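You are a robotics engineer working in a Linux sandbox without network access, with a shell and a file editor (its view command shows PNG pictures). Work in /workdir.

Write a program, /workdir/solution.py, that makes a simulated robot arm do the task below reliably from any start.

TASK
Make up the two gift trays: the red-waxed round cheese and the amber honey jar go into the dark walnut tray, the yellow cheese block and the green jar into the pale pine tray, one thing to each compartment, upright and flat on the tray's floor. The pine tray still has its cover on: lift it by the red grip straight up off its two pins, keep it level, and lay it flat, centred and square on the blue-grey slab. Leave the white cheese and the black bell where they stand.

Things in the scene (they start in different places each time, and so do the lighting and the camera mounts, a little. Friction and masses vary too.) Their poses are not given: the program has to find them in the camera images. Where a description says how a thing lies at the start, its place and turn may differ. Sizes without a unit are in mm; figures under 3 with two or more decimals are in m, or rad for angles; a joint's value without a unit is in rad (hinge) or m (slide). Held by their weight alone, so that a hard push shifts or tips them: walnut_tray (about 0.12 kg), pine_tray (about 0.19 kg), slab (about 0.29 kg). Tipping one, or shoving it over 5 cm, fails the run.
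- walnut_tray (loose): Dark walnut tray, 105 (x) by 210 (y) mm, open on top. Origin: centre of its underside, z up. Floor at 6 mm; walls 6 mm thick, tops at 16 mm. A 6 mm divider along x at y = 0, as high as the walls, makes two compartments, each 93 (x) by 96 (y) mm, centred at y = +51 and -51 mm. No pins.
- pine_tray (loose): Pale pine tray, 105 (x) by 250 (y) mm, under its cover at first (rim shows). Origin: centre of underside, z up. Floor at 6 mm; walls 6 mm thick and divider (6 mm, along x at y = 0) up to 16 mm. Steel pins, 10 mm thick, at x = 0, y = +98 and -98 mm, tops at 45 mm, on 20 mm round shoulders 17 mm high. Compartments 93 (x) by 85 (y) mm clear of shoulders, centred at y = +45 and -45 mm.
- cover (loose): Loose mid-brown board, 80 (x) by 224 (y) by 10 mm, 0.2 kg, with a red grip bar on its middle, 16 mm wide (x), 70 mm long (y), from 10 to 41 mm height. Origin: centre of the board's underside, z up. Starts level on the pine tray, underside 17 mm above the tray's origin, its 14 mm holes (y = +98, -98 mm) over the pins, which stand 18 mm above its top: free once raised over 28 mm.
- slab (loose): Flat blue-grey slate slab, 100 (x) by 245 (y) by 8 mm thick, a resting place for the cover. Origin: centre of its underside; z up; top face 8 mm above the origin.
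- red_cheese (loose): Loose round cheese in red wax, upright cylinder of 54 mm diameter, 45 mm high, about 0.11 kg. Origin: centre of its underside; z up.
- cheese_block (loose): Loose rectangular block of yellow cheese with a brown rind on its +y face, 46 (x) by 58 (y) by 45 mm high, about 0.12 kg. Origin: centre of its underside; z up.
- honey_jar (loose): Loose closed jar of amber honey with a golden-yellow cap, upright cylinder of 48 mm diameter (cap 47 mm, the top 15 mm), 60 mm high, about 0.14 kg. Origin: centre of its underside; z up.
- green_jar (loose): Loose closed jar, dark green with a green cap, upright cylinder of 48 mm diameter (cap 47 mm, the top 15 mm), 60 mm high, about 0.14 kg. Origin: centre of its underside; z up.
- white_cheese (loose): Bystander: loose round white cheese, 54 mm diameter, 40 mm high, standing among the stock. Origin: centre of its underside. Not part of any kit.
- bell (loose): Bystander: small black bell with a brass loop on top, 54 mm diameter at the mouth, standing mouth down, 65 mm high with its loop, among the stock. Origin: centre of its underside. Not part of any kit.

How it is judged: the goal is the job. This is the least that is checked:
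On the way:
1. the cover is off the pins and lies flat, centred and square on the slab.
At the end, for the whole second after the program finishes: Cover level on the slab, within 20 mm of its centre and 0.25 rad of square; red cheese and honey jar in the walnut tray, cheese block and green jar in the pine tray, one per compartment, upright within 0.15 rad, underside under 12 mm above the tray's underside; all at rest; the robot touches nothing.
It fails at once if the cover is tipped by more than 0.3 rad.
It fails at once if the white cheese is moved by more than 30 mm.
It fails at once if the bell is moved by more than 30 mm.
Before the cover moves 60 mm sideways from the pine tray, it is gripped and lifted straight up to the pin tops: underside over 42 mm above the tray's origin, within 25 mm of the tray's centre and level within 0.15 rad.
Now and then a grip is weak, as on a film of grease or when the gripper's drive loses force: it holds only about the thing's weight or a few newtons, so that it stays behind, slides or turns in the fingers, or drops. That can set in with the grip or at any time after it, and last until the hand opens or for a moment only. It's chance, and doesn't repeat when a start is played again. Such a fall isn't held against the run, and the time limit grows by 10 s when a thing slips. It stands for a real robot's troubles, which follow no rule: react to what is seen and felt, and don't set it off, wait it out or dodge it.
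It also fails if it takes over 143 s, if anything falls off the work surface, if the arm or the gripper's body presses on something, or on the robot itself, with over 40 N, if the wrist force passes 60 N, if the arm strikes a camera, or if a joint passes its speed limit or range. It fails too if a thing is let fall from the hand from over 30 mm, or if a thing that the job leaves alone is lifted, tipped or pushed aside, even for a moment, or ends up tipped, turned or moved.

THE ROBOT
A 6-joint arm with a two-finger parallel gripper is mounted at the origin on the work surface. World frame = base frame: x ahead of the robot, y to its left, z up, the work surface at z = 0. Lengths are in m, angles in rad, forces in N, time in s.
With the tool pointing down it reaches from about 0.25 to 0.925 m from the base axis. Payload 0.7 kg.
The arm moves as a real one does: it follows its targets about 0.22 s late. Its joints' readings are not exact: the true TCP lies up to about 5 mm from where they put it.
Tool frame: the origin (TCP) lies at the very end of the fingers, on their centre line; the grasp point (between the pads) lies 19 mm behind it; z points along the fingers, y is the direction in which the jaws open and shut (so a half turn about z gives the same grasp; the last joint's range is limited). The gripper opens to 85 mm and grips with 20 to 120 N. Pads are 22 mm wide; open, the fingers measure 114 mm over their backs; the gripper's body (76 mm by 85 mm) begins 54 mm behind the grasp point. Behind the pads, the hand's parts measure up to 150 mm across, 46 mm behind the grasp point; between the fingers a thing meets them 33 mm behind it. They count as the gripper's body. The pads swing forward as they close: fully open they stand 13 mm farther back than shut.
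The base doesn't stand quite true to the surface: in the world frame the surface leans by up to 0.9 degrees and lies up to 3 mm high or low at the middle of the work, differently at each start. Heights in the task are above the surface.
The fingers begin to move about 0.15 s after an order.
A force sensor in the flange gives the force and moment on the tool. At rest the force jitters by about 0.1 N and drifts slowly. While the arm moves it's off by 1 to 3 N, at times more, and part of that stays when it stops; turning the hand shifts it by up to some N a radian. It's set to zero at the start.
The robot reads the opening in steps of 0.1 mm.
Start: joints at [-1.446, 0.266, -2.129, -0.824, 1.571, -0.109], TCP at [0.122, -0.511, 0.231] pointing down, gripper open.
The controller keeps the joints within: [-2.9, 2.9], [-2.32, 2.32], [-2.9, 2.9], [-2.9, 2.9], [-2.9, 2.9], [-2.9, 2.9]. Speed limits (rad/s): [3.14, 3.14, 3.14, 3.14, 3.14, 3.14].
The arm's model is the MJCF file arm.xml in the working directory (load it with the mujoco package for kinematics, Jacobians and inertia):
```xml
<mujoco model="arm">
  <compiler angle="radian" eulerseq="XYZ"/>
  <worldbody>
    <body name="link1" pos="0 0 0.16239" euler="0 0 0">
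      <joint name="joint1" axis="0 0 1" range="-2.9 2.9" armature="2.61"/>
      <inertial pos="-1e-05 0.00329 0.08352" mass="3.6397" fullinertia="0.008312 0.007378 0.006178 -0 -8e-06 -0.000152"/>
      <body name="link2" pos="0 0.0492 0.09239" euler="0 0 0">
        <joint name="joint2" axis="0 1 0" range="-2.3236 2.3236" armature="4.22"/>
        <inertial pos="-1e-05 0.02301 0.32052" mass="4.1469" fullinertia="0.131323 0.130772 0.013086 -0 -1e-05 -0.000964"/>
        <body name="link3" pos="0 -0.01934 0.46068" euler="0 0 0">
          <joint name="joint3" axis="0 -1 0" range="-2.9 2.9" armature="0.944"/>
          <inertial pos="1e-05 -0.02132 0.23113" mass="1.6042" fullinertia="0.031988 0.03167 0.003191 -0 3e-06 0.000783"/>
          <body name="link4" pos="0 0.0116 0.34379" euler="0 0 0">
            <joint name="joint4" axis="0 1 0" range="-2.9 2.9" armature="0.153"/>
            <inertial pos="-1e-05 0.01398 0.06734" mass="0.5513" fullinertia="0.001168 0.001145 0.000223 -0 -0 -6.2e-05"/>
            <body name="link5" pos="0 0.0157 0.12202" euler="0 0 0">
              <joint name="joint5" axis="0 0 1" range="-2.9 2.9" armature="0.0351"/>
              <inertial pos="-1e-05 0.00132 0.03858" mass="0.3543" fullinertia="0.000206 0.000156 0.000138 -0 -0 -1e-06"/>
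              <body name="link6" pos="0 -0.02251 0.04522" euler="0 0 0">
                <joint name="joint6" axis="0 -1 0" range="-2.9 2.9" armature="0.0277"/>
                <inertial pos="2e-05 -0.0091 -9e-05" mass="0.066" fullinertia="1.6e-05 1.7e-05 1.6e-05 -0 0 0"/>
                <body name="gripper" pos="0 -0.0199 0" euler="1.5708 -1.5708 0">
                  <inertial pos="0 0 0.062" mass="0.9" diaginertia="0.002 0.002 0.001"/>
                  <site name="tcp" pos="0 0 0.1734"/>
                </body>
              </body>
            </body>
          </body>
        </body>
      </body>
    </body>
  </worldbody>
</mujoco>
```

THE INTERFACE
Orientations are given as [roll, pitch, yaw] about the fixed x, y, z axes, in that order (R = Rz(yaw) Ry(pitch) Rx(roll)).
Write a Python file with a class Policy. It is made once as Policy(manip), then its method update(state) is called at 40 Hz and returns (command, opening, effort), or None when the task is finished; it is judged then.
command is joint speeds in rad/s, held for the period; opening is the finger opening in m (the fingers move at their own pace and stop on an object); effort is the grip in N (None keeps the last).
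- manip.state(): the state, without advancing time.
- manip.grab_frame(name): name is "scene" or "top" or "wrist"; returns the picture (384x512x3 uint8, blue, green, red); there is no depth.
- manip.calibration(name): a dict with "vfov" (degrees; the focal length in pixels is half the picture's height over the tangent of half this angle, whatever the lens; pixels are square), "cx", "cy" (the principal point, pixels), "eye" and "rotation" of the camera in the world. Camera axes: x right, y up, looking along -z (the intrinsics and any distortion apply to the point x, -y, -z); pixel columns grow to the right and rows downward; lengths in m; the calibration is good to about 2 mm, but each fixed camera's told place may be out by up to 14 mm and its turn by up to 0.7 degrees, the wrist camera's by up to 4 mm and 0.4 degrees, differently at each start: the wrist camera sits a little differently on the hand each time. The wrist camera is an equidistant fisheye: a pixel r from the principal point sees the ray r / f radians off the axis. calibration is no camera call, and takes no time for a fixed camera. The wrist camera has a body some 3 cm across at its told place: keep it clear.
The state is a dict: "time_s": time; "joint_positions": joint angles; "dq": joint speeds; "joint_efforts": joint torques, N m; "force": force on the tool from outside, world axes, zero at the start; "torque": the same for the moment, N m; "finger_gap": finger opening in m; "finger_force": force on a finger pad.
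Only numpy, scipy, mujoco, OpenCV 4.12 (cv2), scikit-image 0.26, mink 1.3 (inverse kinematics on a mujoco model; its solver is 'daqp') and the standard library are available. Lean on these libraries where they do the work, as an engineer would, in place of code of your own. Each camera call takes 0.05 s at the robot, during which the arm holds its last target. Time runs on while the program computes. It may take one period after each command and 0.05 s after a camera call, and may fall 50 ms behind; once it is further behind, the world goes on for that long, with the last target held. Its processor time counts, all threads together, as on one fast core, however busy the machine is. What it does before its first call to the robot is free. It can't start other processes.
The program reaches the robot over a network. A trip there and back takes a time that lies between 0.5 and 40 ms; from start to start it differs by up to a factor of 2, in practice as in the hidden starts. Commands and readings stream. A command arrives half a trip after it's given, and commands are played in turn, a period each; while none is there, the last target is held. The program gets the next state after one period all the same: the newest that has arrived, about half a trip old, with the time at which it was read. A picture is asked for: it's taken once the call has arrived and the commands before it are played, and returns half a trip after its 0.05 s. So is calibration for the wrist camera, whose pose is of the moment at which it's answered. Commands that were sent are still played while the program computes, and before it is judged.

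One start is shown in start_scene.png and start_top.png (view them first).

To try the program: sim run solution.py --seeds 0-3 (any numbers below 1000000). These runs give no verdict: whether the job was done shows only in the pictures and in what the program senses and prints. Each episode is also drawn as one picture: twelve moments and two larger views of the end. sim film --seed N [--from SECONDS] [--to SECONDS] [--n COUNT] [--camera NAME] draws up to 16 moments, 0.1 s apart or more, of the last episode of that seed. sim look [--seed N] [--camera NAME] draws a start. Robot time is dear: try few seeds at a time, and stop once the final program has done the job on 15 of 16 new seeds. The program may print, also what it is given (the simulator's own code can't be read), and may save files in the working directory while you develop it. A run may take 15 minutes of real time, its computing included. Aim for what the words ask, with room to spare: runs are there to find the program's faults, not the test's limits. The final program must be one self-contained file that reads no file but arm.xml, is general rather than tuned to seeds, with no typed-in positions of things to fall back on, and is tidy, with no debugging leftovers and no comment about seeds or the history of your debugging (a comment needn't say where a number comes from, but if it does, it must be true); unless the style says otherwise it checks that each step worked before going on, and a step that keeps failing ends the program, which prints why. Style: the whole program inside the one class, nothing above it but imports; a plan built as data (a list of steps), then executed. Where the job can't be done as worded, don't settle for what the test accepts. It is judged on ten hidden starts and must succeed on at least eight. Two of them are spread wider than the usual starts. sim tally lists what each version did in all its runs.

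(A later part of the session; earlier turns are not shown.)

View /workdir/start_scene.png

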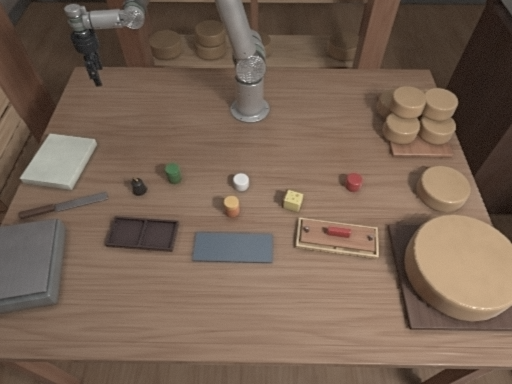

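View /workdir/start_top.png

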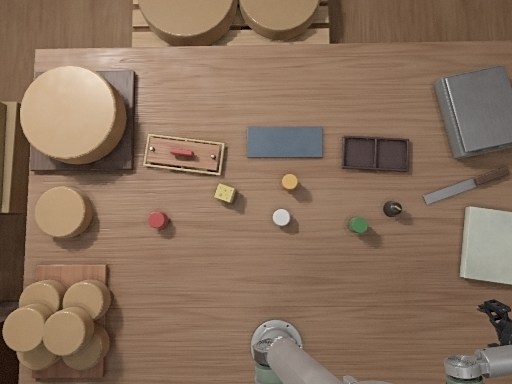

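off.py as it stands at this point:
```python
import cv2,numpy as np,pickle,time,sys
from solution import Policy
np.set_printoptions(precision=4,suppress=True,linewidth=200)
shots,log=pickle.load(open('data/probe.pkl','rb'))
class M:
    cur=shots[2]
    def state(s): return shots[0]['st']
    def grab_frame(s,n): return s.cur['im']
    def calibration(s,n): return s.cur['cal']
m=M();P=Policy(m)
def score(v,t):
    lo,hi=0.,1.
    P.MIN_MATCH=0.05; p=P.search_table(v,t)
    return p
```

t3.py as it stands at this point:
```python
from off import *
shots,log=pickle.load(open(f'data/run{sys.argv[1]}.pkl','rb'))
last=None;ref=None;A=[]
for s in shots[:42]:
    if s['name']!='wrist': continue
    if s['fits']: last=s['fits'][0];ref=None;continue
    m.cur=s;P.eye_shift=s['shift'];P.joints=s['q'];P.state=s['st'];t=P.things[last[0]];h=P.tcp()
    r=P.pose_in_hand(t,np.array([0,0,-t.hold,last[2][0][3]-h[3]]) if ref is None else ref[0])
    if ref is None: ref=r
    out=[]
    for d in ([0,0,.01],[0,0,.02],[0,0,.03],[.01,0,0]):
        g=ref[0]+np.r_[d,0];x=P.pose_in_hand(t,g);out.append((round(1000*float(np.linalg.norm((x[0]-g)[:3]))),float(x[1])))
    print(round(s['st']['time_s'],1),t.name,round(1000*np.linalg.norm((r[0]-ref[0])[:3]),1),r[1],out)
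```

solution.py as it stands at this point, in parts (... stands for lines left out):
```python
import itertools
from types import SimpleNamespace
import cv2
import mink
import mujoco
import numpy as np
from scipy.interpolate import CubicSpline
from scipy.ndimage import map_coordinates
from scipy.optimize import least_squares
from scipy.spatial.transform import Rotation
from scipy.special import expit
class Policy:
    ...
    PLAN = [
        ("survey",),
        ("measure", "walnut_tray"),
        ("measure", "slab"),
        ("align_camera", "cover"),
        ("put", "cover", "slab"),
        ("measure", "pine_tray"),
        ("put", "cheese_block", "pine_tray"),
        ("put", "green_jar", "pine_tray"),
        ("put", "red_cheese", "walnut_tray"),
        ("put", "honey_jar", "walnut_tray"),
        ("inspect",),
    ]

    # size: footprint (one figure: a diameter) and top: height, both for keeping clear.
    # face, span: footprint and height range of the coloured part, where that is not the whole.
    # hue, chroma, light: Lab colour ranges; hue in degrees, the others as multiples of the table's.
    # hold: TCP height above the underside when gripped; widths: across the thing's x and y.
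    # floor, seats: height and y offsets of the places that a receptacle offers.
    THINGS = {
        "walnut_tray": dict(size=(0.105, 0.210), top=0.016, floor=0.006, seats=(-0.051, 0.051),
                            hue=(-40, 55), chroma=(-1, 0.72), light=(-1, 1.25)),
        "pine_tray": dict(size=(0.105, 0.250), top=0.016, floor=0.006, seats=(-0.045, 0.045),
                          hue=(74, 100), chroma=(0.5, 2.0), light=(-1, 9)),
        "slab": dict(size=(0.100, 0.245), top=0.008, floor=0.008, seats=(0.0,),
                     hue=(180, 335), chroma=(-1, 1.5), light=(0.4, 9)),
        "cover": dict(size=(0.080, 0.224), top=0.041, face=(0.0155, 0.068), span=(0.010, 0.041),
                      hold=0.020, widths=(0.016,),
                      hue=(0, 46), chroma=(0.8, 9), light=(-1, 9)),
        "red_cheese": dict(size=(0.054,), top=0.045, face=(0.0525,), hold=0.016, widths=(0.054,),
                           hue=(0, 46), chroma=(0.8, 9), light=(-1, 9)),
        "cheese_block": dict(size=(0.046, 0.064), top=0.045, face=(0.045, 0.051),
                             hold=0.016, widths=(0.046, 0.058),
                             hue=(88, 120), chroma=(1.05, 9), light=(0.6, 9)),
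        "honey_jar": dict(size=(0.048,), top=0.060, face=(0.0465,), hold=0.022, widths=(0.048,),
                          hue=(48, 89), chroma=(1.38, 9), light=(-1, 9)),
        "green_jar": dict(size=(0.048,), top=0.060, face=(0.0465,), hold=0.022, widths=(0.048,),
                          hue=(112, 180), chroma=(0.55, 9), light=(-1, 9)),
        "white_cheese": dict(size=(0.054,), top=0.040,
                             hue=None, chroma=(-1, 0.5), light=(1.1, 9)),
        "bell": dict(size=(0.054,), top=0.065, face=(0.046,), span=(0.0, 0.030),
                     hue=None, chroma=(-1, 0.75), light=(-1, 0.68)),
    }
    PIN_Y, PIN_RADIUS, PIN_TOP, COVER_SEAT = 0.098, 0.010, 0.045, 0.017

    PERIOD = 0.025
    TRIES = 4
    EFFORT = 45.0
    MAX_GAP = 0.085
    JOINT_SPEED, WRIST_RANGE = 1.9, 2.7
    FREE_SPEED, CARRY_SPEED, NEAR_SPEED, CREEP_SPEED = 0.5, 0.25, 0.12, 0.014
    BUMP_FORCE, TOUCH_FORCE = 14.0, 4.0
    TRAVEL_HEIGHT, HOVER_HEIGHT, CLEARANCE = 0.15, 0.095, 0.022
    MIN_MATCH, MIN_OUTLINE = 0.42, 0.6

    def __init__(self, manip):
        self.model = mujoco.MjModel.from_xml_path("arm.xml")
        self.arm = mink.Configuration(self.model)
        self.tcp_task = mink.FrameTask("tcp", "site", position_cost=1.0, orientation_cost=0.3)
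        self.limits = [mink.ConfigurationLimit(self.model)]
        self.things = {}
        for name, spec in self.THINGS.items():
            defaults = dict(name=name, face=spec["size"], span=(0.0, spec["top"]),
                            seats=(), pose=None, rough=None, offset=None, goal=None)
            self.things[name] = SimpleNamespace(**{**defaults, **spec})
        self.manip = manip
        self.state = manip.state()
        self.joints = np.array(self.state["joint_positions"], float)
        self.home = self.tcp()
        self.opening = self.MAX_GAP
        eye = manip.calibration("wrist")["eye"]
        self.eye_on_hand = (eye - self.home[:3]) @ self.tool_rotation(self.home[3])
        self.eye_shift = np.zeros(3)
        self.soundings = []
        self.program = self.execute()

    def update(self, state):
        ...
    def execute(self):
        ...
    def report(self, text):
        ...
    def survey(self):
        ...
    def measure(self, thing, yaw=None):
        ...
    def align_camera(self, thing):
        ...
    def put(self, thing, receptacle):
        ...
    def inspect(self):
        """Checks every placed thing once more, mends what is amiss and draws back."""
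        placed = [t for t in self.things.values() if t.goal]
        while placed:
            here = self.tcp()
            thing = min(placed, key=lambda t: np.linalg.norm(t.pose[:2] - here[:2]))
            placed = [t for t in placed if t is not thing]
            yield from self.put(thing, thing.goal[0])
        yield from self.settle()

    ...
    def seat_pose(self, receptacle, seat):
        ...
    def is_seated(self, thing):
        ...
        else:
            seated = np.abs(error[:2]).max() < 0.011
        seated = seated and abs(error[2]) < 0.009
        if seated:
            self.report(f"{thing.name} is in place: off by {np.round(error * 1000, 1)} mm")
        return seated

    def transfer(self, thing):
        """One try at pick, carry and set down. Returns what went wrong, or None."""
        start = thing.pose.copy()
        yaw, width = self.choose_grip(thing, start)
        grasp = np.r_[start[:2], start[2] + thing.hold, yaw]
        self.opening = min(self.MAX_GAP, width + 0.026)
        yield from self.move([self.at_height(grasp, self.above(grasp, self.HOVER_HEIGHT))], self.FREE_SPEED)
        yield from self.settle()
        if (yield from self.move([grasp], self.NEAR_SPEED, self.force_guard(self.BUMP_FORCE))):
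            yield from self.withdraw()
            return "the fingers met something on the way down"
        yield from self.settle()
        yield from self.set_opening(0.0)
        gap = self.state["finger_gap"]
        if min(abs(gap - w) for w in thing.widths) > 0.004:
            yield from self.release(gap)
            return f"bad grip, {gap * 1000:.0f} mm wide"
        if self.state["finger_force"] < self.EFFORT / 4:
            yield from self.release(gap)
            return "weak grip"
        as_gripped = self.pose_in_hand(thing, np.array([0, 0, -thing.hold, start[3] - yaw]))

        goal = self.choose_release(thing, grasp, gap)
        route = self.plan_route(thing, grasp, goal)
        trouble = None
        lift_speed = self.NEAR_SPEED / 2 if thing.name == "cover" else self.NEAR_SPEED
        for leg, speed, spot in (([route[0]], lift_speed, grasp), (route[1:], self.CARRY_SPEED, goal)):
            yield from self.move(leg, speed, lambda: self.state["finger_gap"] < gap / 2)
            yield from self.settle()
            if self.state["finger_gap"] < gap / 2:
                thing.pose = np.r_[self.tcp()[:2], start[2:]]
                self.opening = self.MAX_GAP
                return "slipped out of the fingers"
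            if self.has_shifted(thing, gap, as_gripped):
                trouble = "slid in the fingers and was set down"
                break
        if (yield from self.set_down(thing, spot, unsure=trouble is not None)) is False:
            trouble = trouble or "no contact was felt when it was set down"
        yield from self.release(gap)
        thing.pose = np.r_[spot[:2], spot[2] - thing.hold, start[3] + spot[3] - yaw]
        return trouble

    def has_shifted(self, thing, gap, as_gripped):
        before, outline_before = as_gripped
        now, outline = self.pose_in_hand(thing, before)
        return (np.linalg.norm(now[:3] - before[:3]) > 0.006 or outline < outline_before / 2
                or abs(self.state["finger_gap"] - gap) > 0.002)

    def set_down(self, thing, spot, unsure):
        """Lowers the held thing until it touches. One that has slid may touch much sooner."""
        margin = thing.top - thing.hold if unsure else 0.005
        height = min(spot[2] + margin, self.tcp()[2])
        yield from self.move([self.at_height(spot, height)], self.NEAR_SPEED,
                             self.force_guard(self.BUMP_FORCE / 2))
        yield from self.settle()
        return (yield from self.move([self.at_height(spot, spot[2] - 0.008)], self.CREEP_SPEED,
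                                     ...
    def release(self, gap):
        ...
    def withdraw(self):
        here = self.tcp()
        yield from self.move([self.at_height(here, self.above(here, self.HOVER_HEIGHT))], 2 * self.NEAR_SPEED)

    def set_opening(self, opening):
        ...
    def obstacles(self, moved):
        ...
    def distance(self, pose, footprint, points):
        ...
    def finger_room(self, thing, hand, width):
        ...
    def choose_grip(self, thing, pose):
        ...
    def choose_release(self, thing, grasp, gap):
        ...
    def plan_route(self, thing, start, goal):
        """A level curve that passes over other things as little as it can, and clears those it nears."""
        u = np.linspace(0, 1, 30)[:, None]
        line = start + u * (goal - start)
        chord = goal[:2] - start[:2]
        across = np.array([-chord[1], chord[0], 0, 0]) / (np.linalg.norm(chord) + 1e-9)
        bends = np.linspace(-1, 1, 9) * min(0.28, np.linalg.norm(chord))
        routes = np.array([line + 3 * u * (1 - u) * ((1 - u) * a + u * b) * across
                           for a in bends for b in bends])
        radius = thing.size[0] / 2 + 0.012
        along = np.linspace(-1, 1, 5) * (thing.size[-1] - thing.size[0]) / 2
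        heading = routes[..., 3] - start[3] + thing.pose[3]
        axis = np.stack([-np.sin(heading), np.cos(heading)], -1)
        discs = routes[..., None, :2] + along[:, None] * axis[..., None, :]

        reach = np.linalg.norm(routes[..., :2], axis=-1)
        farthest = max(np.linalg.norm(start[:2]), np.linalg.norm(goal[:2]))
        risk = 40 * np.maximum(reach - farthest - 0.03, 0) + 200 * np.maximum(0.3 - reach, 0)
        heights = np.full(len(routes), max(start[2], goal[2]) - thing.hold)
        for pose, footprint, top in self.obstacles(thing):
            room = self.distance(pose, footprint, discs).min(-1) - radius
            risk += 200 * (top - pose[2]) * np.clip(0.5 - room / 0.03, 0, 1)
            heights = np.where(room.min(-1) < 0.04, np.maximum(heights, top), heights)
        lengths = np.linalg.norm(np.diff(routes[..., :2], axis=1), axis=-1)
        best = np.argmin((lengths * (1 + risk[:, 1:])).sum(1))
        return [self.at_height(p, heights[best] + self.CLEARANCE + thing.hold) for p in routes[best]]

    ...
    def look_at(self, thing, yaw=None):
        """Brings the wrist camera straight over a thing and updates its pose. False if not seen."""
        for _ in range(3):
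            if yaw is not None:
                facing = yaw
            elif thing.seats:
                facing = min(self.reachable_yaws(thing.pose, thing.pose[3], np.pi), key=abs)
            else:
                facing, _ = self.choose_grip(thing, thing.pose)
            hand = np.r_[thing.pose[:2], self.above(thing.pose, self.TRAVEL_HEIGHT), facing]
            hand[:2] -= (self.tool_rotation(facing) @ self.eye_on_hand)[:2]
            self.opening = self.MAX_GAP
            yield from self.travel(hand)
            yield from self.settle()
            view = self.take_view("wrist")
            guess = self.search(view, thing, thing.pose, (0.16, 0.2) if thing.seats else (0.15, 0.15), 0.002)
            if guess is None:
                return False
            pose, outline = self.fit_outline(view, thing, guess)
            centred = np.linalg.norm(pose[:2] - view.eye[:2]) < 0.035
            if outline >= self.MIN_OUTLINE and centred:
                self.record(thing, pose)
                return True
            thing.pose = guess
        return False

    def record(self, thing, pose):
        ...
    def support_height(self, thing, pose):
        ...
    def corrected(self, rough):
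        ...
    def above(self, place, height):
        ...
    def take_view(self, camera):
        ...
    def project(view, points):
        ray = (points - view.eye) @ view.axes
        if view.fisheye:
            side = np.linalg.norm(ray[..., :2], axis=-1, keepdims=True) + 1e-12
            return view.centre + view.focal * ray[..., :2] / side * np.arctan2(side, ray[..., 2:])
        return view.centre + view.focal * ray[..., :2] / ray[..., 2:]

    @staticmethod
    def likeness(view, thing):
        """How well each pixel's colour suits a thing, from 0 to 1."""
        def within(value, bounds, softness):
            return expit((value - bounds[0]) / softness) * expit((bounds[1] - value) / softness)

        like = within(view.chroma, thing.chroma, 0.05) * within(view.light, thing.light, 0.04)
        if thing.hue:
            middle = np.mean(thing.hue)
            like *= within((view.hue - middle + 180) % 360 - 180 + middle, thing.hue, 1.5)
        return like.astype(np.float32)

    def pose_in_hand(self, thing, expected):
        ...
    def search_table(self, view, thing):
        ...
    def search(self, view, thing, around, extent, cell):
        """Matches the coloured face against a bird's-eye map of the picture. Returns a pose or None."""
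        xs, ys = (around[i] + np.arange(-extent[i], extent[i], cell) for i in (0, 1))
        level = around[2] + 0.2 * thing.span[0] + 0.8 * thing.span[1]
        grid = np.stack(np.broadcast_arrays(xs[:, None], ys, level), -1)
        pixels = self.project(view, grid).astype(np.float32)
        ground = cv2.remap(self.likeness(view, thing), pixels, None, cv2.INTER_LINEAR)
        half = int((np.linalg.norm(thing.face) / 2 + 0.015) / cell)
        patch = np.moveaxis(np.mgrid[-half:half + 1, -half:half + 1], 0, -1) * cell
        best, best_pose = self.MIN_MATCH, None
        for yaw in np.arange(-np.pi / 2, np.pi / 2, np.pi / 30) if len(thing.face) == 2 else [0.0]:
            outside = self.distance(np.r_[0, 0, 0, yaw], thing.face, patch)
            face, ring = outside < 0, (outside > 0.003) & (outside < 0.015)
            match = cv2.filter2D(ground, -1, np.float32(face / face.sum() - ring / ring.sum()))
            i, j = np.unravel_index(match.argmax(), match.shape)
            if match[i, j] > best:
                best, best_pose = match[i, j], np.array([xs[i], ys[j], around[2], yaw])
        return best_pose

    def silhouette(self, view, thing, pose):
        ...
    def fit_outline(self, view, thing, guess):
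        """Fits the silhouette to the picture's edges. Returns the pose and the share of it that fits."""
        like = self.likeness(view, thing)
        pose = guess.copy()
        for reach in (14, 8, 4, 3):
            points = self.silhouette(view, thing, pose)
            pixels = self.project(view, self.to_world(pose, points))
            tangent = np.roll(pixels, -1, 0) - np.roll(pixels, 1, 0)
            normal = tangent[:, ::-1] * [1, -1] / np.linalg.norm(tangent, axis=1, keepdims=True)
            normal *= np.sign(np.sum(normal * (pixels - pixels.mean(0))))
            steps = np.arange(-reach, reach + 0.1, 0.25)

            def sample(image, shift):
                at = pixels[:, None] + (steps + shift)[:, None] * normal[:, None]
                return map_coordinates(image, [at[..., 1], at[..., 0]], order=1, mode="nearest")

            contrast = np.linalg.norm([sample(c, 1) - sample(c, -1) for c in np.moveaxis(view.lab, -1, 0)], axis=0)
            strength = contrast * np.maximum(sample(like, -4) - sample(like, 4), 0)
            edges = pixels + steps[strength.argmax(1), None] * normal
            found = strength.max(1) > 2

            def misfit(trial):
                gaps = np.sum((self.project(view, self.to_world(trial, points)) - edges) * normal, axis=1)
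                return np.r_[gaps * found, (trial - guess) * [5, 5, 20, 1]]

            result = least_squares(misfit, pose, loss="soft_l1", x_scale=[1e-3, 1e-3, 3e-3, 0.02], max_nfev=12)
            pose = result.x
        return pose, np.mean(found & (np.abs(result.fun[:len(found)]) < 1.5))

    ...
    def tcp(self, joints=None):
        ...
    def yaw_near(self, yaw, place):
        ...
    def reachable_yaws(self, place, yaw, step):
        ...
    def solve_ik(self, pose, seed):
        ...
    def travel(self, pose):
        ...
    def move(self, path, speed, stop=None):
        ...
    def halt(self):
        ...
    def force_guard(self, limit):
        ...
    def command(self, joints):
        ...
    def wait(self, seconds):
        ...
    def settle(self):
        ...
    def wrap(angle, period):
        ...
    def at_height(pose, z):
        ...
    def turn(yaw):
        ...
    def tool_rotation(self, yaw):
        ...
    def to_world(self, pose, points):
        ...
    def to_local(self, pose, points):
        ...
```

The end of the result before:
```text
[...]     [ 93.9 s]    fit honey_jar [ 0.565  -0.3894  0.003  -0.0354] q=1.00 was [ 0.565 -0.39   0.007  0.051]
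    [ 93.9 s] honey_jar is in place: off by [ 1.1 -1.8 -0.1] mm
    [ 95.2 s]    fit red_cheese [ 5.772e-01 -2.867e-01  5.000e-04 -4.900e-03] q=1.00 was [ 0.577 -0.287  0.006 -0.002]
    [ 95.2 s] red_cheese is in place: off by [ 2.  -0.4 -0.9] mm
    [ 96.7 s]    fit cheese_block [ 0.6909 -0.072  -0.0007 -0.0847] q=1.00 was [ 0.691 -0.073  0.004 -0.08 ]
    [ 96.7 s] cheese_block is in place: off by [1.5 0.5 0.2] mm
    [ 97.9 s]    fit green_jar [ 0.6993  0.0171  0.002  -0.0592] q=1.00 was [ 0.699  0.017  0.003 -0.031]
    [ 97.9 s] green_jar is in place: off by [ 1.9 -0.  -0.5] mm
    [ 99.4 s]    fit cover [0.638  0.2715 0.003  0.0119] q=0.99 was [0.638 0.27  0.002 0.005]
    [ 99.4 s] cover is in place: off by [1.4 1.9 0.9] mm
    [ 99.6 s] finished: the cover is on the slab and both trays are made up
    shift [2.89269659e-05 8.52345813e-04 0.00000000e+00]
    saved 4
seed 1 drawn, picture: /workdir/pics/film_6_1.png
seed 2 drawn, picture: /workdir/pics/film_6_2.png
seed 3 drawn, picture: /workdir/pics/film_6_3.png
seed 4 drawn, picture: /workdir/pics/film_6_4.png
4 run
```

```bash
cd /workdir; cat > v2.py <<'E'
from off import *
A=[]
for n in sys.argv[1:]:
  shots,log=pickle.load(open(f'data/run{n}.pkl','rb'))
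  for s in shots:
    if s['name']!='wrist' or not s['fits'] or s['st']['finger_force']<3: continue
    nm,g,r=s['fits'][0]
    if 'jar' not in nm: continue
    m.cur=s;P.eye_shift=s['shift'];P.joints=s['q'];v=P.take_view('wrist')
    t=P.things[nm];px=P.project(v,P.to_world(r[0],P.silhouette(v,t,r[0])))
    im=s['im'].copy();L=cv2.cvtColor((P.likeness(v,t)*255).astype('uint8'),8)
    for p in px: im[int(p[1]),int(p[0])]=(255,255,0)
    A.append(np.hstack([im[170:360,175:365],L[170:360,175:365]]))
A=A[:25];A+=[A[0]*0]*(-len(A)%5);cv2.imwrite('m.png',np.vstack([np.hstack(A[i:i+5]) for i in range(0,len(A),5)]))
E
python3 v2.py 4 3 1
```

View /workdir/m.png

View /workdir/pics/film_6_3.png

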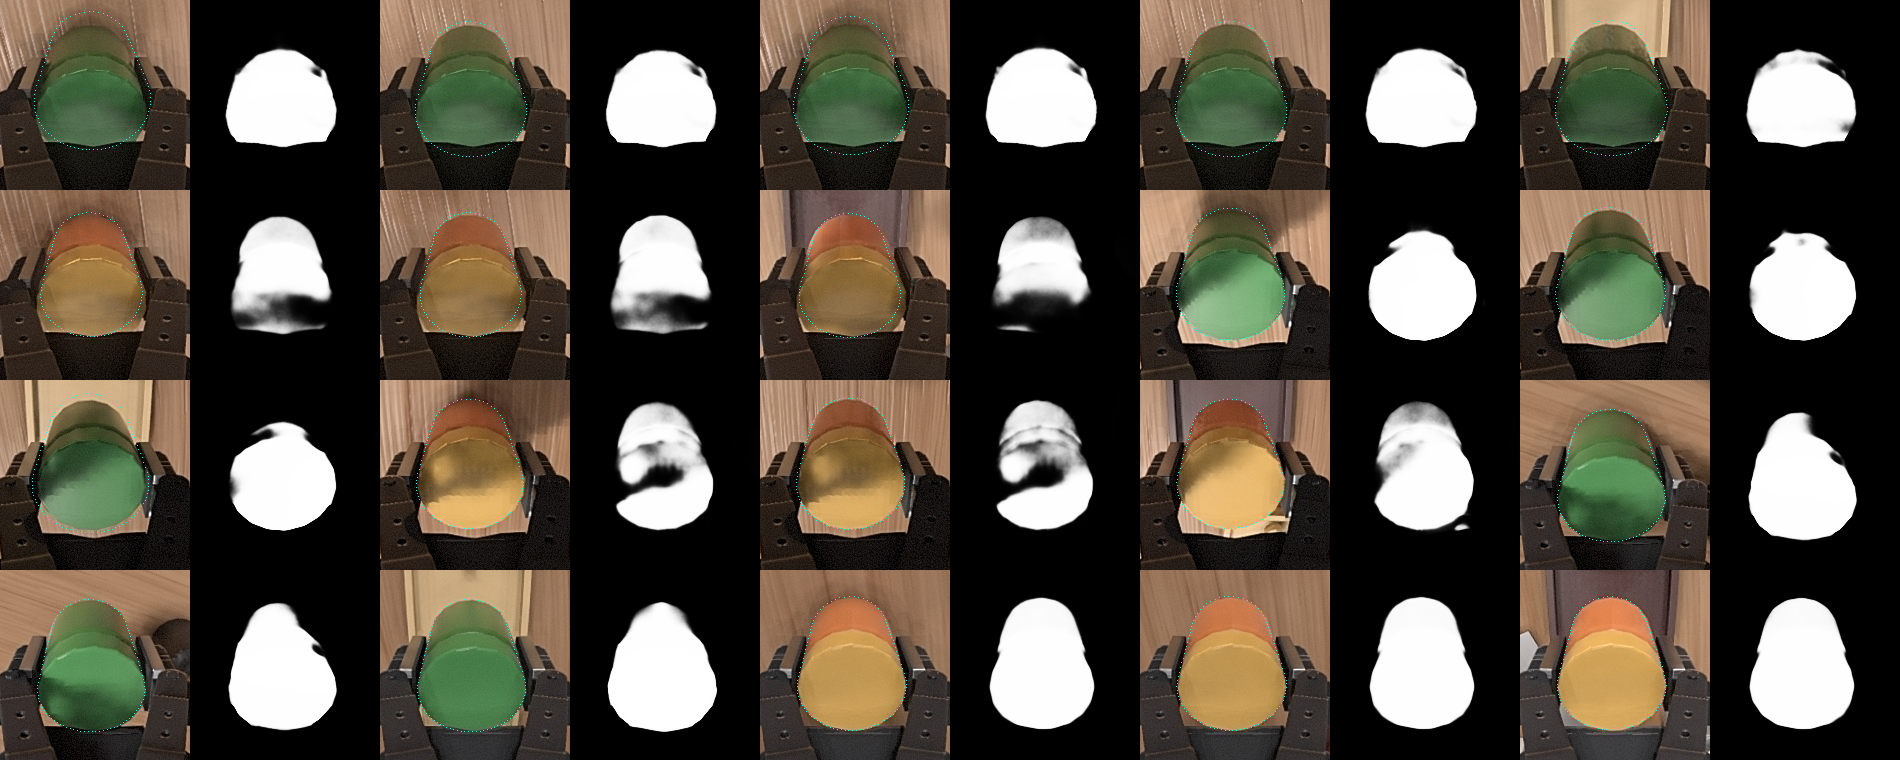

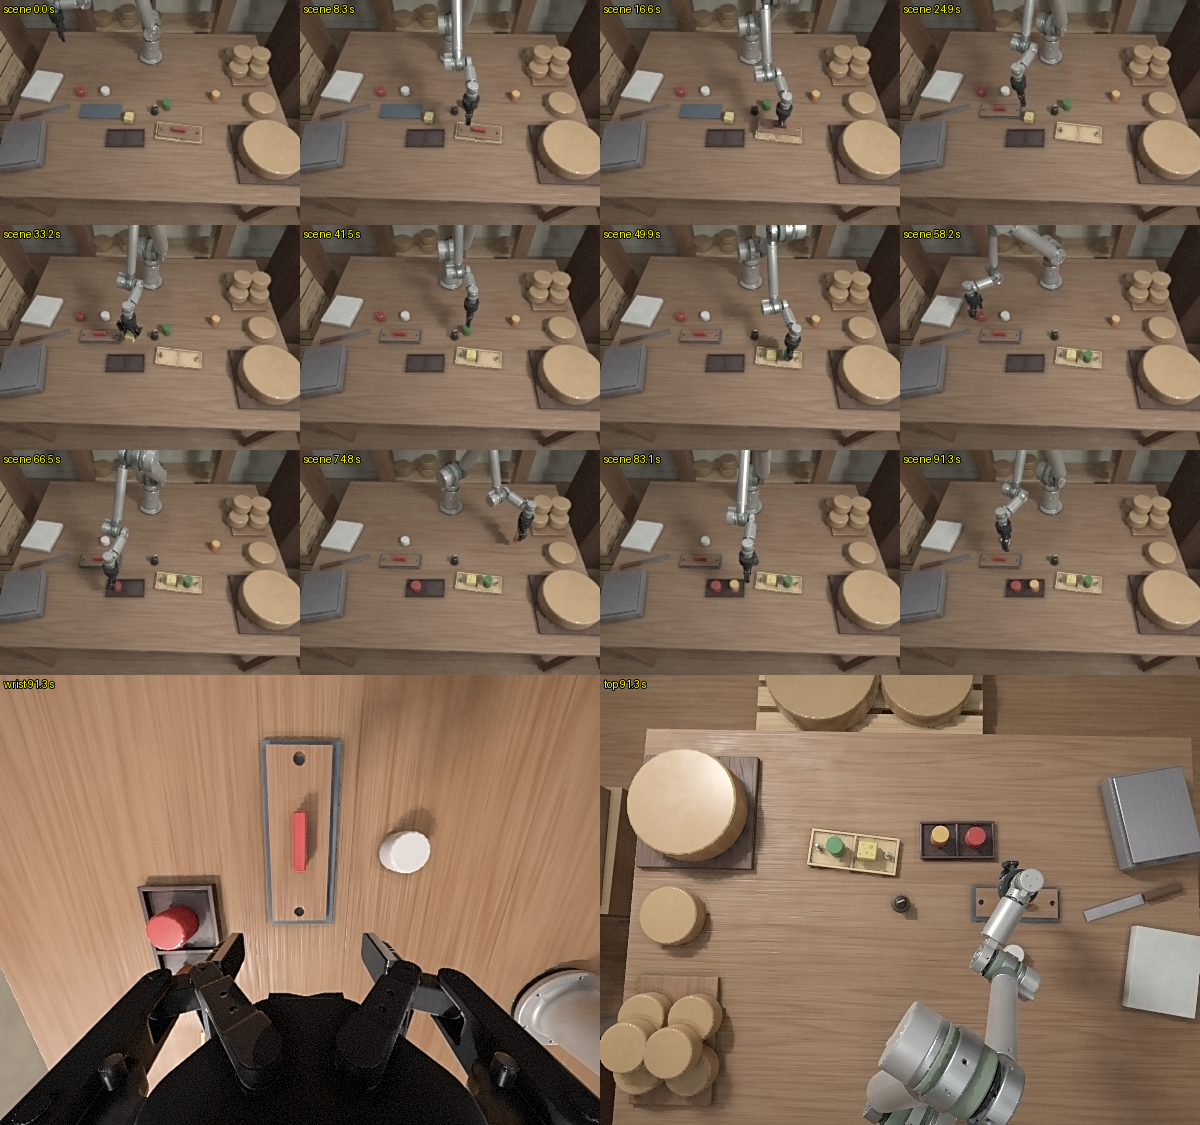

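```bash
cd /workdir; cat > ed.py <<'E'
import re
s=open('solution.py').read()
def rep(a,b):
    global s
    assert a in s,a; s=s.replace(a,b)
def func(name,new):
    global s
    m=re.search(r'    def %s\(.*?(?=\n    def |\n    @|\n    # ---)'%name,s,re.S); assert m,name
    s=s[:m.start()]+new+s[m.end():]
def save(): open('solution.py','w').write(s)
E
python3 - <<'E'
from ed import *
rep("hue=(112, 180), chroma=(0.55, 9)","hue=(112, 180), side_hue=(88, 180), chroma=(0.5, 9)")
rep("seats=(), pose=None,","seats=(),\n                            side_hue=spec[\"hue\"], pose=None,")
rep("def likeness(view, thing):","def likeness(view, thing, hue):")
rep("""        if thing.hue:
            middle = np.mean(thing.hue)
            like *= within((view.hue - middle + 180) % 360 - 180 + middle, thing.hue, 1.5)""","""        if hue:
            middle = np.mean(hue)
            like *= within((view.hue - middle + 180) % 360 - 180 + middle, hue, 1.5)""")
rep("cv2.remap(self.likeness(view, thing)","cv2.remap(self.likeness(view, thing, thing.hue)")
rep("like = self.likeness(view, thing)","like = self.likeness(view, thing, thing.side_hue)")
rep("    # hold: TCP","    # side_hue: a wider range for outlines, as glossy sides mirror the table.\n    # hold: TCP")
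func('has_shifted','''    def is_held_fast(self, thing, gap, as_gripped):
        """True if the grip is as it was and the thing lies in the same direction from the camera."""
        before, outline_before = as_gripped
        now, outline = self.pose_in_hand(thing, before)
        eye = self.eye_on_hand * [1, -1, -1] - [0, 0, np.mean(thing.span)]
        rays = [(p[:3] - eye) / np.linalg.norm(p[:3] - eye) for p in (before, now)]
        return (np.linalg.norm(rays[0] - rays[1]) < 0.022 and outline > outline_before / 2.5
                and abs(self.state["finger_gap"] - gap) < 0.002 and self.state["finger_force"] > self.EFFORT / 4)
''')
func('transfer','''    def transfer(self, thing):
        """One try at pick, carry and set down. Returns what went wrong, or None."""
        start = thing.pose.copy()
        yaw, width = self.choose_grip(thing, start)
        grasp = np.r_[start[:2], start[2] + thing.hold, yaw]
        self.opening = min(self.MAX_GAP, width + 0.026)
        yield from self.move([self.at_height(grasp, self.above(grasp, self.HOVER_HEIGHT))], self.FREE_SPEED)
        trouble = yield from self.grip(thing, grasp)
        if trouble:
            return trouble
        gap = self.state["finger_gap"]
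        as_gripped = self.pose_in_hand(thing, np.array([0, 0, -thing.hold, start[3] - yaw]))

        goal = self.choose_release(thing, grasp, gap)
        route = self.plan_route(thing, grasp, goal)
        for leg, speed, spot in ((route[:1], self.LIFT_SPEED, grasp), (route[1:], self.CARRY_SPEED, goal)):
            yield from self.move(leg, speed, lambda: self.is_lost(gap))
            yield from self.settle()
            if self.is_lost(gap):
                break
            if not self.is_held_fast(thing, gap, as_gripped):
                trouble = "was loose in the fingers and was set down"
                break
        if not self.is_lost(gap):
            touched = yield from self.set_down(spot, gap, thing.top - thing.hold if trouble else 0.005)
            if not touched:
                trouble = trouble or "no contact was felt when it was set down"
        hand = self.tcp()
        thing.pose = np.r_[hand[:2], self.support_height(thing, hand), start[3] + hand[3] - yaw]
        if self.is_lost(gap):
            trouble = "slipped out of the fingers"
        yield from self.release(gap)
        return trouble

    def grip(self, thing, grasp):
        """Goes down on a thing and closes. If the grip is no good, lets go and returns why."""
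        yield from self.settle()
        if (yield from self.move([grasp], self.NEAR_SPEED, self.force_guard(self.BUMP_FORCE))):
            yield from self.withdraw()
            return "the fingers met something on the way down"
        yield from self.settle()
        yield from self.set_opening(0.0)
        gap, force = self.state["finger_gap"], self.state["finger_force"]
        if min(abs(gap - w) for w in thing.widths) > 0.005 or force < self.EFFORT / 4:
            yield from self.release(max(gap, thing.widths[0]))
            return f"poor grip, {gap * 1000:.0f} mm wide with {force:.0f} N"
        return None

    def is_lost(self, gap):
        return self.state["finger_gap"] < gap / 2
''')
func('set_down','''    def set_down(self, spot, gap, margin):
        """Lowers the held thing, creeping over the last margin. Returns whether it was felt to touch."""
        bumped = self.force_guard(self.BUMP_FORCE / 2)
        height = min(spot[2] + margin, self.tcp()[2])
        yield from self.move([self.at_height(spot, height)], self.LIFT_SPEED,
                             lambda: bumped() or self.state["finger_gap"] < gap - 0.003)
        yield from self.settle()
        touched = self.force_guard(self.TOUCH_FORCE)
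        return (yield from self.move([self.at_height(spot, spot[2] - 0.008)], self.CREEP_SPEED,
                                     lambda: touched() or self.is_lost(gap)))
''')
rep("""    FREE_SPEED, CARRY_SPEED, NEAR_SPEED, CREEP_SPEED = 0.5, 0.25, 0.12, 0.014
""","""    FREE_SPEED, CARRY_SPEED, NEAR_SPEED, LIFT_SPEED, CREEP_SPEED = 0.5, 0.25, 0.11, 0.075, 0.014
""")
rep("heights = np.full(len(routes), max(start[2], goal[2]) - thing.hold)","heights = np.full(len(routes), max(start[2], goal[2]) - thing.hold + 0.025)")
rep("""            self.opening = self.MAX_GAP
            yield from self.travel(hand)""","""            yield from self.travel(hand)""")
rep("""            here = self.tcp()
        ends =""","""            here = self.tcp()
        self.opening = self.MAX_GAP
        ends =""")
save()
w=open('wrap.txt').read()
w=w.replace("has_shifted","is_held_fast").replace("shifted={r}","fast={r}").replace("def set_down(s,thing,spot,","def set_down(s,spot,").replace("Base.set_down(s,thing,spot","Base.set_down(s,spot")
w=w.replace("        s.report(f\"   fit","        if s.state['finger_force']<1: s.report(f\"   fit")
open('wrap.txt','w').write(w)
E
cat > drop.txt <<'E'

Rec=Policy
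class Policy(Rec):
    def __init__(s,manip):
        Rec.__init__(s,manip); s.done=set(); s.at=None
        s.rng=np.random.default_rng(int(abs(manip.calibration('top')['eye'][0])*1e7))
        s.which=set(s.rng.choice(['cover','red_cheese','cheese_block','honey_jar','green_jar'],3,replace=False))
    def plan_route(s,thing,*a):
        if thing.name in s.which and thing.name not in s.done:
            s.done.add(thing.name); s.at=s.state['time_s']+s.rng.uniform(1.5,4.2); s.g=s.state['finger_gap']; print('   will drop',thing.name,s.at)
        return Rec.plan_route(s,thing,*a)
    def update(s,st):
        r=Rec.update(s,st)
        if r and s.at and s.at<st['time_s']<s.at+0.25: return r[0],s.g+0.003,r[2]
        return r
E
cat > t3.py <<'E'
from off import *
for n in sys.argv[1:]:
  shots,log=pickle.load(open(f'data/run{n}.pkl','rb'));ref=None;o=[]
  for s in shots:
    if s['name']!='wrist' or not s['fits']: continue
    if s['st']['finger_force']<1: last=s['fits'][0];ref=None;continue
    m.cur=s;P.eye_shift=s['shift'];P.joints=s['q'];P.state=s['st'];t=P.things[last[0]];h=P.tcp();g=s['st']['finger_gap']
    if ref is None: ref=P.pose_in_hand(t,np.array([0,0,-t.hold,last[2][0][3]-h[3]]));continue
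    now=P.pose_in_hand(t,ref[0]);eye=P.eye_on_hand*[1,-1,-1]-[0,0,np.mean(t.span)];u=lambda p:(p[:3]-eye)/np.linalg.norm(p[:3]-eye)
    o.append(f"{t.name[:3]} {np.linalg.norm(u(now[0])-u(ref[0])):.3f} "+''.join('-' if P.is_held_fast(t,g,(ref[0]+np.r_[0,0,d,0],ref[1])) else 'X' for d in (0,.005,.01,.015,.02,.03)))
  print(n,o)
E
python3 t3.py 1 2 3 4; cat solution.py wrap.txt drop.txt > drop.py; sim run drop.py --seeds 5-7
```

```text
1 ['cov 0.000 --XXXX', 'cov 0.002 --XXXX', 'che 0.001 --XXXX', 'che 0.001 --XXXX', 'gre 0.000 --XXXX', 'gre 0.002 --XXXX', 'red 0.003 --XXXX', 'red 0.004 --XXXX', 'hon 0.001 --XXXX', 'hon 0.004 --XXXX']
2 ['cov 0.000 --XXXX', 'cov 0.002 --XXXX', 'che 0.001 --XXX-', 'che 0.003 --XXX-', 'gre 0.003 --XXXX', 'gre 0.002 --XXXX', 'red 0.003 --XXXX', 'red 0.006 --XXXX', 'hon 0.002 --XXXX', 'hon 0.001 --XXXX']
3 ['cov 0.001 --XXXX', 'cov 0.001 --XXXX', 'che 0.000 --XXXX', 'che 0.006 --XXXX', 'gre 0.004 --XXXX', 'gre 0.003 --XXXX', 'red 0.001 --XXXX', 'red 0.004 --XXXX', 'hon 0.001 --XXXX', 'hon 0.002 --XXXX']
4 ['cov 0.001 --XXXX', 'cov 0.003 --XXXX', 'che 0.001 --XXX-', 'che 0.002 --XXX-', 'gre 0.003 --XXXX', 'gre 0.002 --XXXX', 'gre 0.002 --XXXX', 'red 0.003 --XXXX', 'red 0.004 --XXXX', 'hon 0.001 --XXXX', 'hon 0.006 --XXXX']
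seed 5: ran (93.51 s, 4.43 s of it while the program computed)
  peaks (forces smoothed over 0.04 s; joint_speed as a share of its limit): {'wrist_N': 14.96, 'joint_speed': 0.59}
  printed:
    [  4.7 s]    fit walnut_tray [ 0.5036  0.2972  0.0047 -0.0584] q=0.84 was [ 0.502  0.291  0.    -0.105]
    [  6.5 s]    fit slab [ 0.6317  0.1117 -0.0057 -0.0805] q=0.95 was [ 0.627  0.111  0.005 -0.105]
    [  9.0 s]    fit cover [ 0.589  -0.1651  0.008  -0.1348] q=0.94 was [ 0.588 -0.164 -0.008 -0.105]
    [ 12.1 s]    fit cover [ 0.5872 -0.1703  0.0103 -0.1349] q=0.95 was [ 0.589 -0.165  0.009 -0.135]
    [ 13.2 s]    fit cover [ 0.5887 -0.1683  0.0095 -0.1363] q=0.96 was [ 0.587 -0.17   0.008 -0.135]
    [ 17.6 s]    fast=True gap 0.0151->0.0151 F=44.9
    [ 20.1 s]    fast=True gap 0.0151->0.0151 F=44.9
    [ 22.3 s]    touch True dz=-1.0
    [ 24.5 s]    fit cover [ 0.6336  0.1122  0.0053 -0.0864] q=0.96 was [ 0.632  0.112  0.005 -0.081]
    [ 24.5 s] cover is in place: off by [ 1.9  0.7 -0.1] mm
    [ 27.0 s]    fit pine_tray [ 0.5883 -0.1675 -0.005  -0.1369] q=1.00 was [ 0.589 -0.165 -0.008 -0.105]
    [ 28.7 s]    fit cheese_block [ 0.4106 -0.3833 -0.0093 -0.3904] q=0.99 was [ 0.405 -0.376 -0.006  1.152]
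    [ 33.8 s]    fast=True gap 0.0573->0.0573 F=49.5
    [ 35.9 s]    fast=True gap 0.0573->0.0573 F=49.5
    [ 38.2 s]    touch True dz=1.6
    [ 40.4 s]    fit cheese_block [ 5.8000e-01 -2.1090e-01 -8.0000e-04  1.4314e+00] q=1.00 was [ 5.820e-01 -2.120e-01 -1.000e-03 -1.708e+00]
    [ 40.4 s] cheese_block is in place: off by [-2.3  0.9 -0.9] mm
    [ 41.9 s]    fit green_jar [ 0.4837 -0.066  -0.0053  0.121 ] q=1.00 was [ 0.484 -0.064 -0.003  0.   ]
       will drop green_jar 47.771450179902374
    [ 46.8 s]    fast=True gap 0.0464->0.0461 F=52.5
    [ 48.2 s]    fit green_jar [ 0.6099 -0.1285  0.0199 -1.4329] q=0.29 was [ 0.484 -0.066 -0.003  0.121]
    [ 48.2 s]    fast=False gap 0.0464->0.0494 F=0.0
    [ 48.5 s]    touch True dz=66.8
    [ 49.6 s] green_jar: slipped out of the fingers
    [ 50.7 s]    fit green_jar [ 0.7152 -0.1469 -0.0044  0.3211] q=0.94 was [ 0.595 -0.123  0.     0.159]
    [ 52.1 s]    fit green_jar [ 0.7151 -0.1468  0.0025  0.225 ] q=0.99 was [ 0.715 -0.147  0.     0.   ]
    [ 56.8 s]    fast=True gap 0.0472->0.0472 F=46.5
    [ 58.2 s]    fast=True gap 0.0472->0.0472 F=46.5
    [ 60.6 s]    touch True dz=-0.5
    [ 62.8 s]    fit green_jar [ 0.596  -0.1237  0.0032 -0.1051] q=0.99 was [ 0.594 -0.123  0.     0.263]
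    [ 62.8 s] green_jar is in place: off by [ 1.7 -0.6  0.1] mm
    [ 64.3 s]    fit red_cheese [ 0.4378  0.07   -0.0037  0.1901] q=0.98 was [ 0.441  0.07  -0.001  0.   ]
       will drop red_cheese 70.01857981508905
    [ 69.2 s]    fast=True gap 0.0517->0.0515 F=47.3
    [ 72.0 s] red_cheese: slipped out of the fingers
    [ 73.2 s]    fit red_cheese [0.5211 0.2691 0.0348 0.8996] q=0.74 was [0.501 0.246 0.007 0.306]
    [ 77.3 s] red_cheese: poor grip, 32 mm wide with 35 N
    [ 78.4 s]    fit red_cheese [0.5246 0.2721 0.0398 0.9186] q=0.55 was [0.521 0.269 0.035 0.9  ]
    [ 79.4 s]    fit red_cheese [0.525  0.2727 0.0244 0.9246] q=0.69 was [0.523 0.273 0.035 0.   ]
    [ 83.7 s] red_cheese: poor grip, 46 mm wide with 43 N
    [ 84.8 s]    fit red_cheese [0.5263 0.2728 0.0418 1.0331] q=0.32 was [0.525 0.273 0.024 0.925]
    [ 85.5 s]    fit red_cheese [0.5267 0.2725 0.0146 0.8388] q=0.70 was [0.525 0.273 0.024 0.   ]
    [ 90.0 s] red_cheese: poor grip, 62 mm wide with 46 N
    [ 91.1 s]    fit red_cheese [0.5279 0.2737 0.0069 0.6186] q=0.34 was [0.527 0.273 0.007 0.839]
    [ 91.8 s]    fit red_cheese [0.5282 0.2737 0.0133 0.7969] q=0.75 was [0.527 0.275 0.007 0.   ]
    [ 91.8 s] stopped at 'put red_cheese walnut_tray': red_cheese is not in place after 4 tries
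    shift [-0.00267084 -0.00059484  0.        ]
    saved 5
seed 6: ran (99.17 s, 4.12 s of it while the program computed)
  peaks (forces smoothed over 0.04 s; joint_speed as a share of its limit): {'wrist_N': 9.64, 'joint_speed': 0.59}
  printed:
    [  4.5 s]    fit walnut_tray [ 0.6087  0.2967  0.0039 -0.0274] q=0.90 was [ 0.604  0.288  0.    -0.   ]
    [  6.4 s]    fit slab [ 6.428e-01 -1.460e-02 -1.000e-04  1.114e-01] q=0.95 was [ 0.645 -0.012  0.004  0.105]
    [  8.8 s]    fit cover [ 0.5894 -0.3618  0.0149 -0.0604] q=0.90 was [ 0.592 -0.365 -0.002 -0.   ]
    [ 11.8 s]    fit cover [ 0.5893 -0.3605  0.0166 -0.0706] q=0.93 was [ 0.589 -0.362  0.015 -0.06 ]
    [ 13.0 s]    fit cover [ 0.5892 -0.3614  0.0154 -0.0719] q=0.84 was [ 0.589 -0.361  0.015 -0.071]
       will drop cover 18.753237192967987
    [ 17.2 s]    fast=True gap 0.0150->0.0150 F=45.9
    [ 20.9 s] cover: slipped out of the fingers
    [ 21.9 s]    fit cover [ 0.6881 -0.0962 -0.0015  0.1127] q=0.68 was [ 0.659 -0.044  0.008  0.094]
    [ 23.1 s]    fit cover [ 0.6872 -0.0943  0.0081  0.1101] q=0.86 was [ 0.687 -0.094  0.008  0.105]
    [ 28.6 s] cover: slipped out of the fingers
    [ 29.6 s]    fit cover [ 0.6864 -0.0932  0.0053  0.0803] q=0.92 was [ 0.687 -0.094  0.008  0.11 ]
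    [ 33.9 s]    fast=True gap 0.0148->0.0148 F=47.6
    [ 35.1 s]    fast=True gap 0.0148->0.0148 F=47.6
    [ 37.0 s]    touch True dz=1.2
    [ 39.2 s]    fit cover [ 0.6443 -0.015   0.0098  0.1101] q=0.91 was [ 0.643 -0.015  0.009  0.111]
    [ 39.2 s] cover is in place: off by [ 1.5 -0.6  0. ] mm
    [ 41.7 s]    fit pine_tray [ 0.589  -0.3608  0.0024 -0.0559] q=1.00 was [ 0.589 -0.362 -0.002 -0.   ]
    [ 43.6 s]    fit cheese_block [ 0.3717 -0.2439  0.0055 -0.6964] q=1.00 was [ 0.368 -0.242  0.002 -0.733]
    [ 48.5 s]    fast=True gap 0.0571->0.0571 F=48.9
    [ 50.4 s]    fast=True gap 0.0571->0.0571 F=48.8
    [ 52.6 s]    touch True dz=-0.2
    [ 54.8 s]    fit cheese_block [ 0.5964 -0.3149  0.0037 -1.6287] q=0.99 was [ 0.592 -0.316  0.007 -1.627]
    [ 54.8 s] cheese_block is in place: off by [4.8 1.2 0.3] mm
    [ 56.7 s]    fit green_jar [0.4298 0.0196 0.005  0.1002] q=1.00 was [0.427 0.02  0.003 0.   ]
    [ 61.6 s]    fast=True gap 0.0462->0.0462 F=46.2
    [ 64.5 s]    fast=True gap 0.0462->0.0462 F=46.2
    [ 66.8 s]    touch True dz=-0.2
    [ 69.0 s]    fit green_jar [ 0.588  -0.4068  0.0072 -0.0827] q=1.00 was [ 0.587 -0.406  0.007  0.044]
    [ 69.0 s] green_jar is in place: off by [ 1.6 -1.   0.2] mm
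    [ 70.6 s]    fit red_cheese [ 0.5333 -0.1713 -0.0014  0.0383] q=0.88 was [ 0.532 -0.168  0.002  0.   ]
       will drop red_cheese 75.3835499878103
    [ 75.4 s]    fast=True gap 0.0517->0.0515 F=47.0
    [ 77.8 s] red_cheese: slipped out of the fingers
    [ 79.0 s]    fit red_cheese [ 0.4594 -0.164  -0.0007 -0.2963] q=0.47 was [ 0.529 -0.153  0.002  0.031]
    [ 80.3 s]    fit red_cheese [ 0.4604 -0.1645  0.0051  0.7854] q=0.71 was [ 0.459 -0.163  0.002  0.   ]
    [ 85.0 s] red_cheese: poor grip, 45 mm wide with 6 N
    [ 86.1 s]    fit red_cheese [ 0.4612 -0.1641  0.0203  0.3985] q=0.70 was [ 0.46  -0.164  0.003  0.785]
    [ 90.5 s] red_cheese: poor grip, 44 mm wide with 47 N
    [ 91.5 s]    fit red_cheese [ 0.4625 -0.1644  0.0168  0.8436] q=0.41 was [ 0.461 -0.164  0.02   0.399]
    [ 92.3 s]    fit red_cheese [ 0.463  -0.1647  0.03    0.1775] q=0.63 was [ 0.463 -0.164  0.02   0.   ]
    [ 96.5 s] red_cheese: poor grip, 42 mm wide with 45 N
    [ 97.6 s]    fit red_cheese [ 0.4645 -0.1649  0.0206  0.4771] q=0.72 was [ 0.463 -0.165  0.03   0.177]
    [ 97.6 s] stopped at 'put red_cheese walnut_tray': red_cheese is not in place after 4 tries
    shift [ 6.38108790e-04 -2.19876528e-05  0.00000000e+00]
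    saved 6
seed 7: ran (126.59 s, 4.94 s of it while the program computed)
  peaks (forces smoothed over 0.04 s; joint_speed as a share of its limit): {'wrist_N': 10.11, 'joint_speed': 0.59}
  printed:
    [  4.5 s]    fit walnut_tray [ 0.6263  0.2015  0.0043 -0.0703] q=0.97 was [ 0.625  0.192  0.    -0.105]
    [  6.9 s]    fit slab [ 0.584  -0.3659 -0.0055 -0.0584] q=0.97 was [ 0.581 -0.363  0.004 -0.105]
    [  9.3 s]    fit cover [ 0.6009 -0.0741  0.0188  0.1147] q=0.82 was [ 0.604 -0.073 -0.     0.105]
    [ 12.3 s]    fit cover [ 0.5972 -0.0766  0.0165  0.0993] q=0.89 was [ 0.601 -0.074  0.017  0.115]
    [ 13.5 s]    fit cover [ 0.5986 -0.0749  0.0145  0.1262] q=0.84 was [ 0.597 -0.077  0.017  0.099]
    [ 17.8 s]    fast=True gap 0.0150->0.0150 F=46.0
    [ 20.5 s]    fast=True gap 0.0150->0.0150 F=46.0
    [ 22.6 s]    touch True dz=1.8
    [ 24.8 s]    fit cover [ 0.5855 -0.3667  0.0052 -0.0664] q=0.97 was [ 0.584 -0.366  0.003 -0.058]
    [ 24.8 s] cover is in place: off by [ 1.5 -0.8  0.1] mm
    [ 27.0 s]    fit pine_tray [ 0.5993 -0.0739  0.002   0.1098] q=1.00 was [ 0.601 -0.074 -0.     0.105]
    [ 28.9 s]    fit cheese_block [0.4676 0.2565 0.0039 0.6079] q=1.00 was [0.467 0.258 0.005 0.628]
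    [ 34.0 s]    fast=True gap 0.0571->0.0571 F=49.3
    [ 36.4 s]    fast=True gap 0.0571->0.0571 F=49.3
    [ 38.5 s]    touch True dz=3.2
    [ 40.8 s]    fit cheese_block [ 0.5998 -0.0306  0.0052 -1.4432] q=0.99 was [ 0.595 -0.029  0.007  1.68 ]
    [ 40.8 s] cheese_block is in place: off by [ 5.3 -2.   0.6] mm
    [ 42.9 s]    fit green_jar [ 0.5221  0.3849  0.0072 -0.059 ] q=1.00 was [0.521 0.389 0.007 0.   ]
       will drop green_jar 47.91666899069944
    [ 47.6 s]    fast=True gap 0.0462->0.0462 F=47.3
    [ 50.5 s] green_jar: slipped out of the fingers
    [ 51.6 s]    fit green_jar [ 0.5435  0.3839  0.001  -0.1544] q=0.81 was [ 0.468  0.322  0.006 -0.06 ]
    [ 52.9 s]    fit green_jar [ 0.5414  0.3824  0.0035 -0.1251] q=1.00 was [0.544 0.384 0.006 0.   ]
    [ 57.7 s]    fast=True gap 0.0462->0.0462 F=46.5
    [ 61.4 s]    fast=True gap 0.0462->0.0462 F=46.5
    [ 63.7 s]    touch True dz=2.4
    [ 66.0 s]    fit green_jar [ 0.6059 -0.1201  0.0048 -0.0481] q=1.00 was [ 0.605 -0.119  0.006 -0.19 ]
    [ 66.0 s] green_jar is in place: off by [ 1.5 -1.6 -0.7] mm
    [ 67.5 s]    fit red_cheese [ 0.4113 -0.0937  0.0021  0.195 ] q=0.93 was [ 0.409 -0.092 -0.     0.   ]
       will drop red_cheese 74.14709973675443
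    [ 72.7 s]    fast=True gap 0.0515->0.0515 F=47.0
    [ 76.7 s] red_cheese: slipped out of the fingers
    [ 77.9 s]    fit red_cheese [ 0.3455  0.1803 -0.0072 -0.1037] q=0.89 was [0.439 0.195 0.004 0.027]
    [ 79.1 s]    fit red_cheese [ 0.3487  0.1813 -0.0032 -0.1272] q=0.92 was [0.349 0.181 0.004 0.   ]
    [ 84.3 s]    fast=True gap 0.0515->0.0514 F=47.0
    [ 86.3 s]    fast=True gap 0.0515->0.0514 F=47.0
    [ 88.6 s]    touch True dz=1.7
    [ 90.8 s]    fit red_cheese [ 0.6247  0.1506  0.0062 -0.0894] q=0.98 was [ 0.623  0.151  0.01  -0.198]
    [ 90.8 s] red_cheese is in place: off by [ 2.   0.1 -0.5] mm
    [ 93.1 s]    fit honey_jar [ 0.4332 -0.3705 -0.0063 -0.1386] q=1.00 was [ 0.436 -0.366 -0.004  0.   ]
       will drop honey_jar 100.21338299591055
    [ 98.0 s]    fast=True gap 0.0464->0.0464 F=46.2
    [102.9 s] honey_jar: slipped out of the fingers
    [104.5 s]    fit honey_jar [0.5329 0.114  0.0027 0.5616] q=0.93 was [ 0.57   0.182  0.004 -0.198]
    [105.7 s]    fit honey_jar [0.5318 0.1136 0.001  0.0455] q=1.00 was [0.532 0.112 0.004 0.   ]
    [110.7 s]    fast=True gap 0.0464->0.0464 F=46.2
    [112.6 s]    fast=True gap 0.0464->0.0464 F=46.2
    [114.8 s]    touch True dz=1.9
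    [117.1 s]    fit honey_jar [ 0.6317  0.2533  0.0104 -0.0247] q=1.00 was [ 0.631  0.253  0.011 -1.072]
    [117.1 s] honey_jar is in place: off by [1.8 1.  1.1] mm
    [118.3 s]    fit red_cheese [ 0.6248  0.1505  0.0085 -0.0832] q=0.96 was [ 0.625  0.151  0.01  -0.089]
    [118.3 s] red_cheese is in place: off by [ 2.1  0.1 -0.5] mm
    [119.7 s]    fit cheese_block [ 0.5997 -0.0306  0.0037 -1.4526] q=1.00 was [ 0.6   -0.031  0.007 -1.443]
    [119.7 s] cheese_block is in place: off by [ 5.1 -2.   0.6] mm
    [121.1 s]    fit green_jar [ 0.6059 -0.1201  0.0078 -0.1075] q=1.00 was [ 0.606 -0.12   0.006 -0.048]
    [121.1 s] green_jar is in place: off by [ 1.4 -1.6 -0.7] mm
    [122.6 s]    fit cover [ 0.5855 -0.3668  0.007  -0.0682] q=0.97 was [ 0.585 -0.367  0.003 -0.066]
    [122.6 s] cover is in place: off by [ 1.6 -0.8  0.8] mm
    [125.0 s]    fit honey_jar [ 0.6317  0.254   0.011  -0.038 ] q=1.00 was [ 0.632  0.253  0.011 -0.025]
    [125.0 s] honey_jar is in place: off by [1.7 1.7 1.1] mm
    [125.2 s] finished: the cover is on the slab and both trays are made up
    shift [0.00102956 0.00196032 0.        ]
    saved 7
seed 5 drawn, picture: /workdir/pics/film_9_5.png
seed 6 drawn, picture: /workdir/pics/film_9_6.png
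seed 7 drawn, picture: /workdir/pics/film_9_7.png
3 run
```

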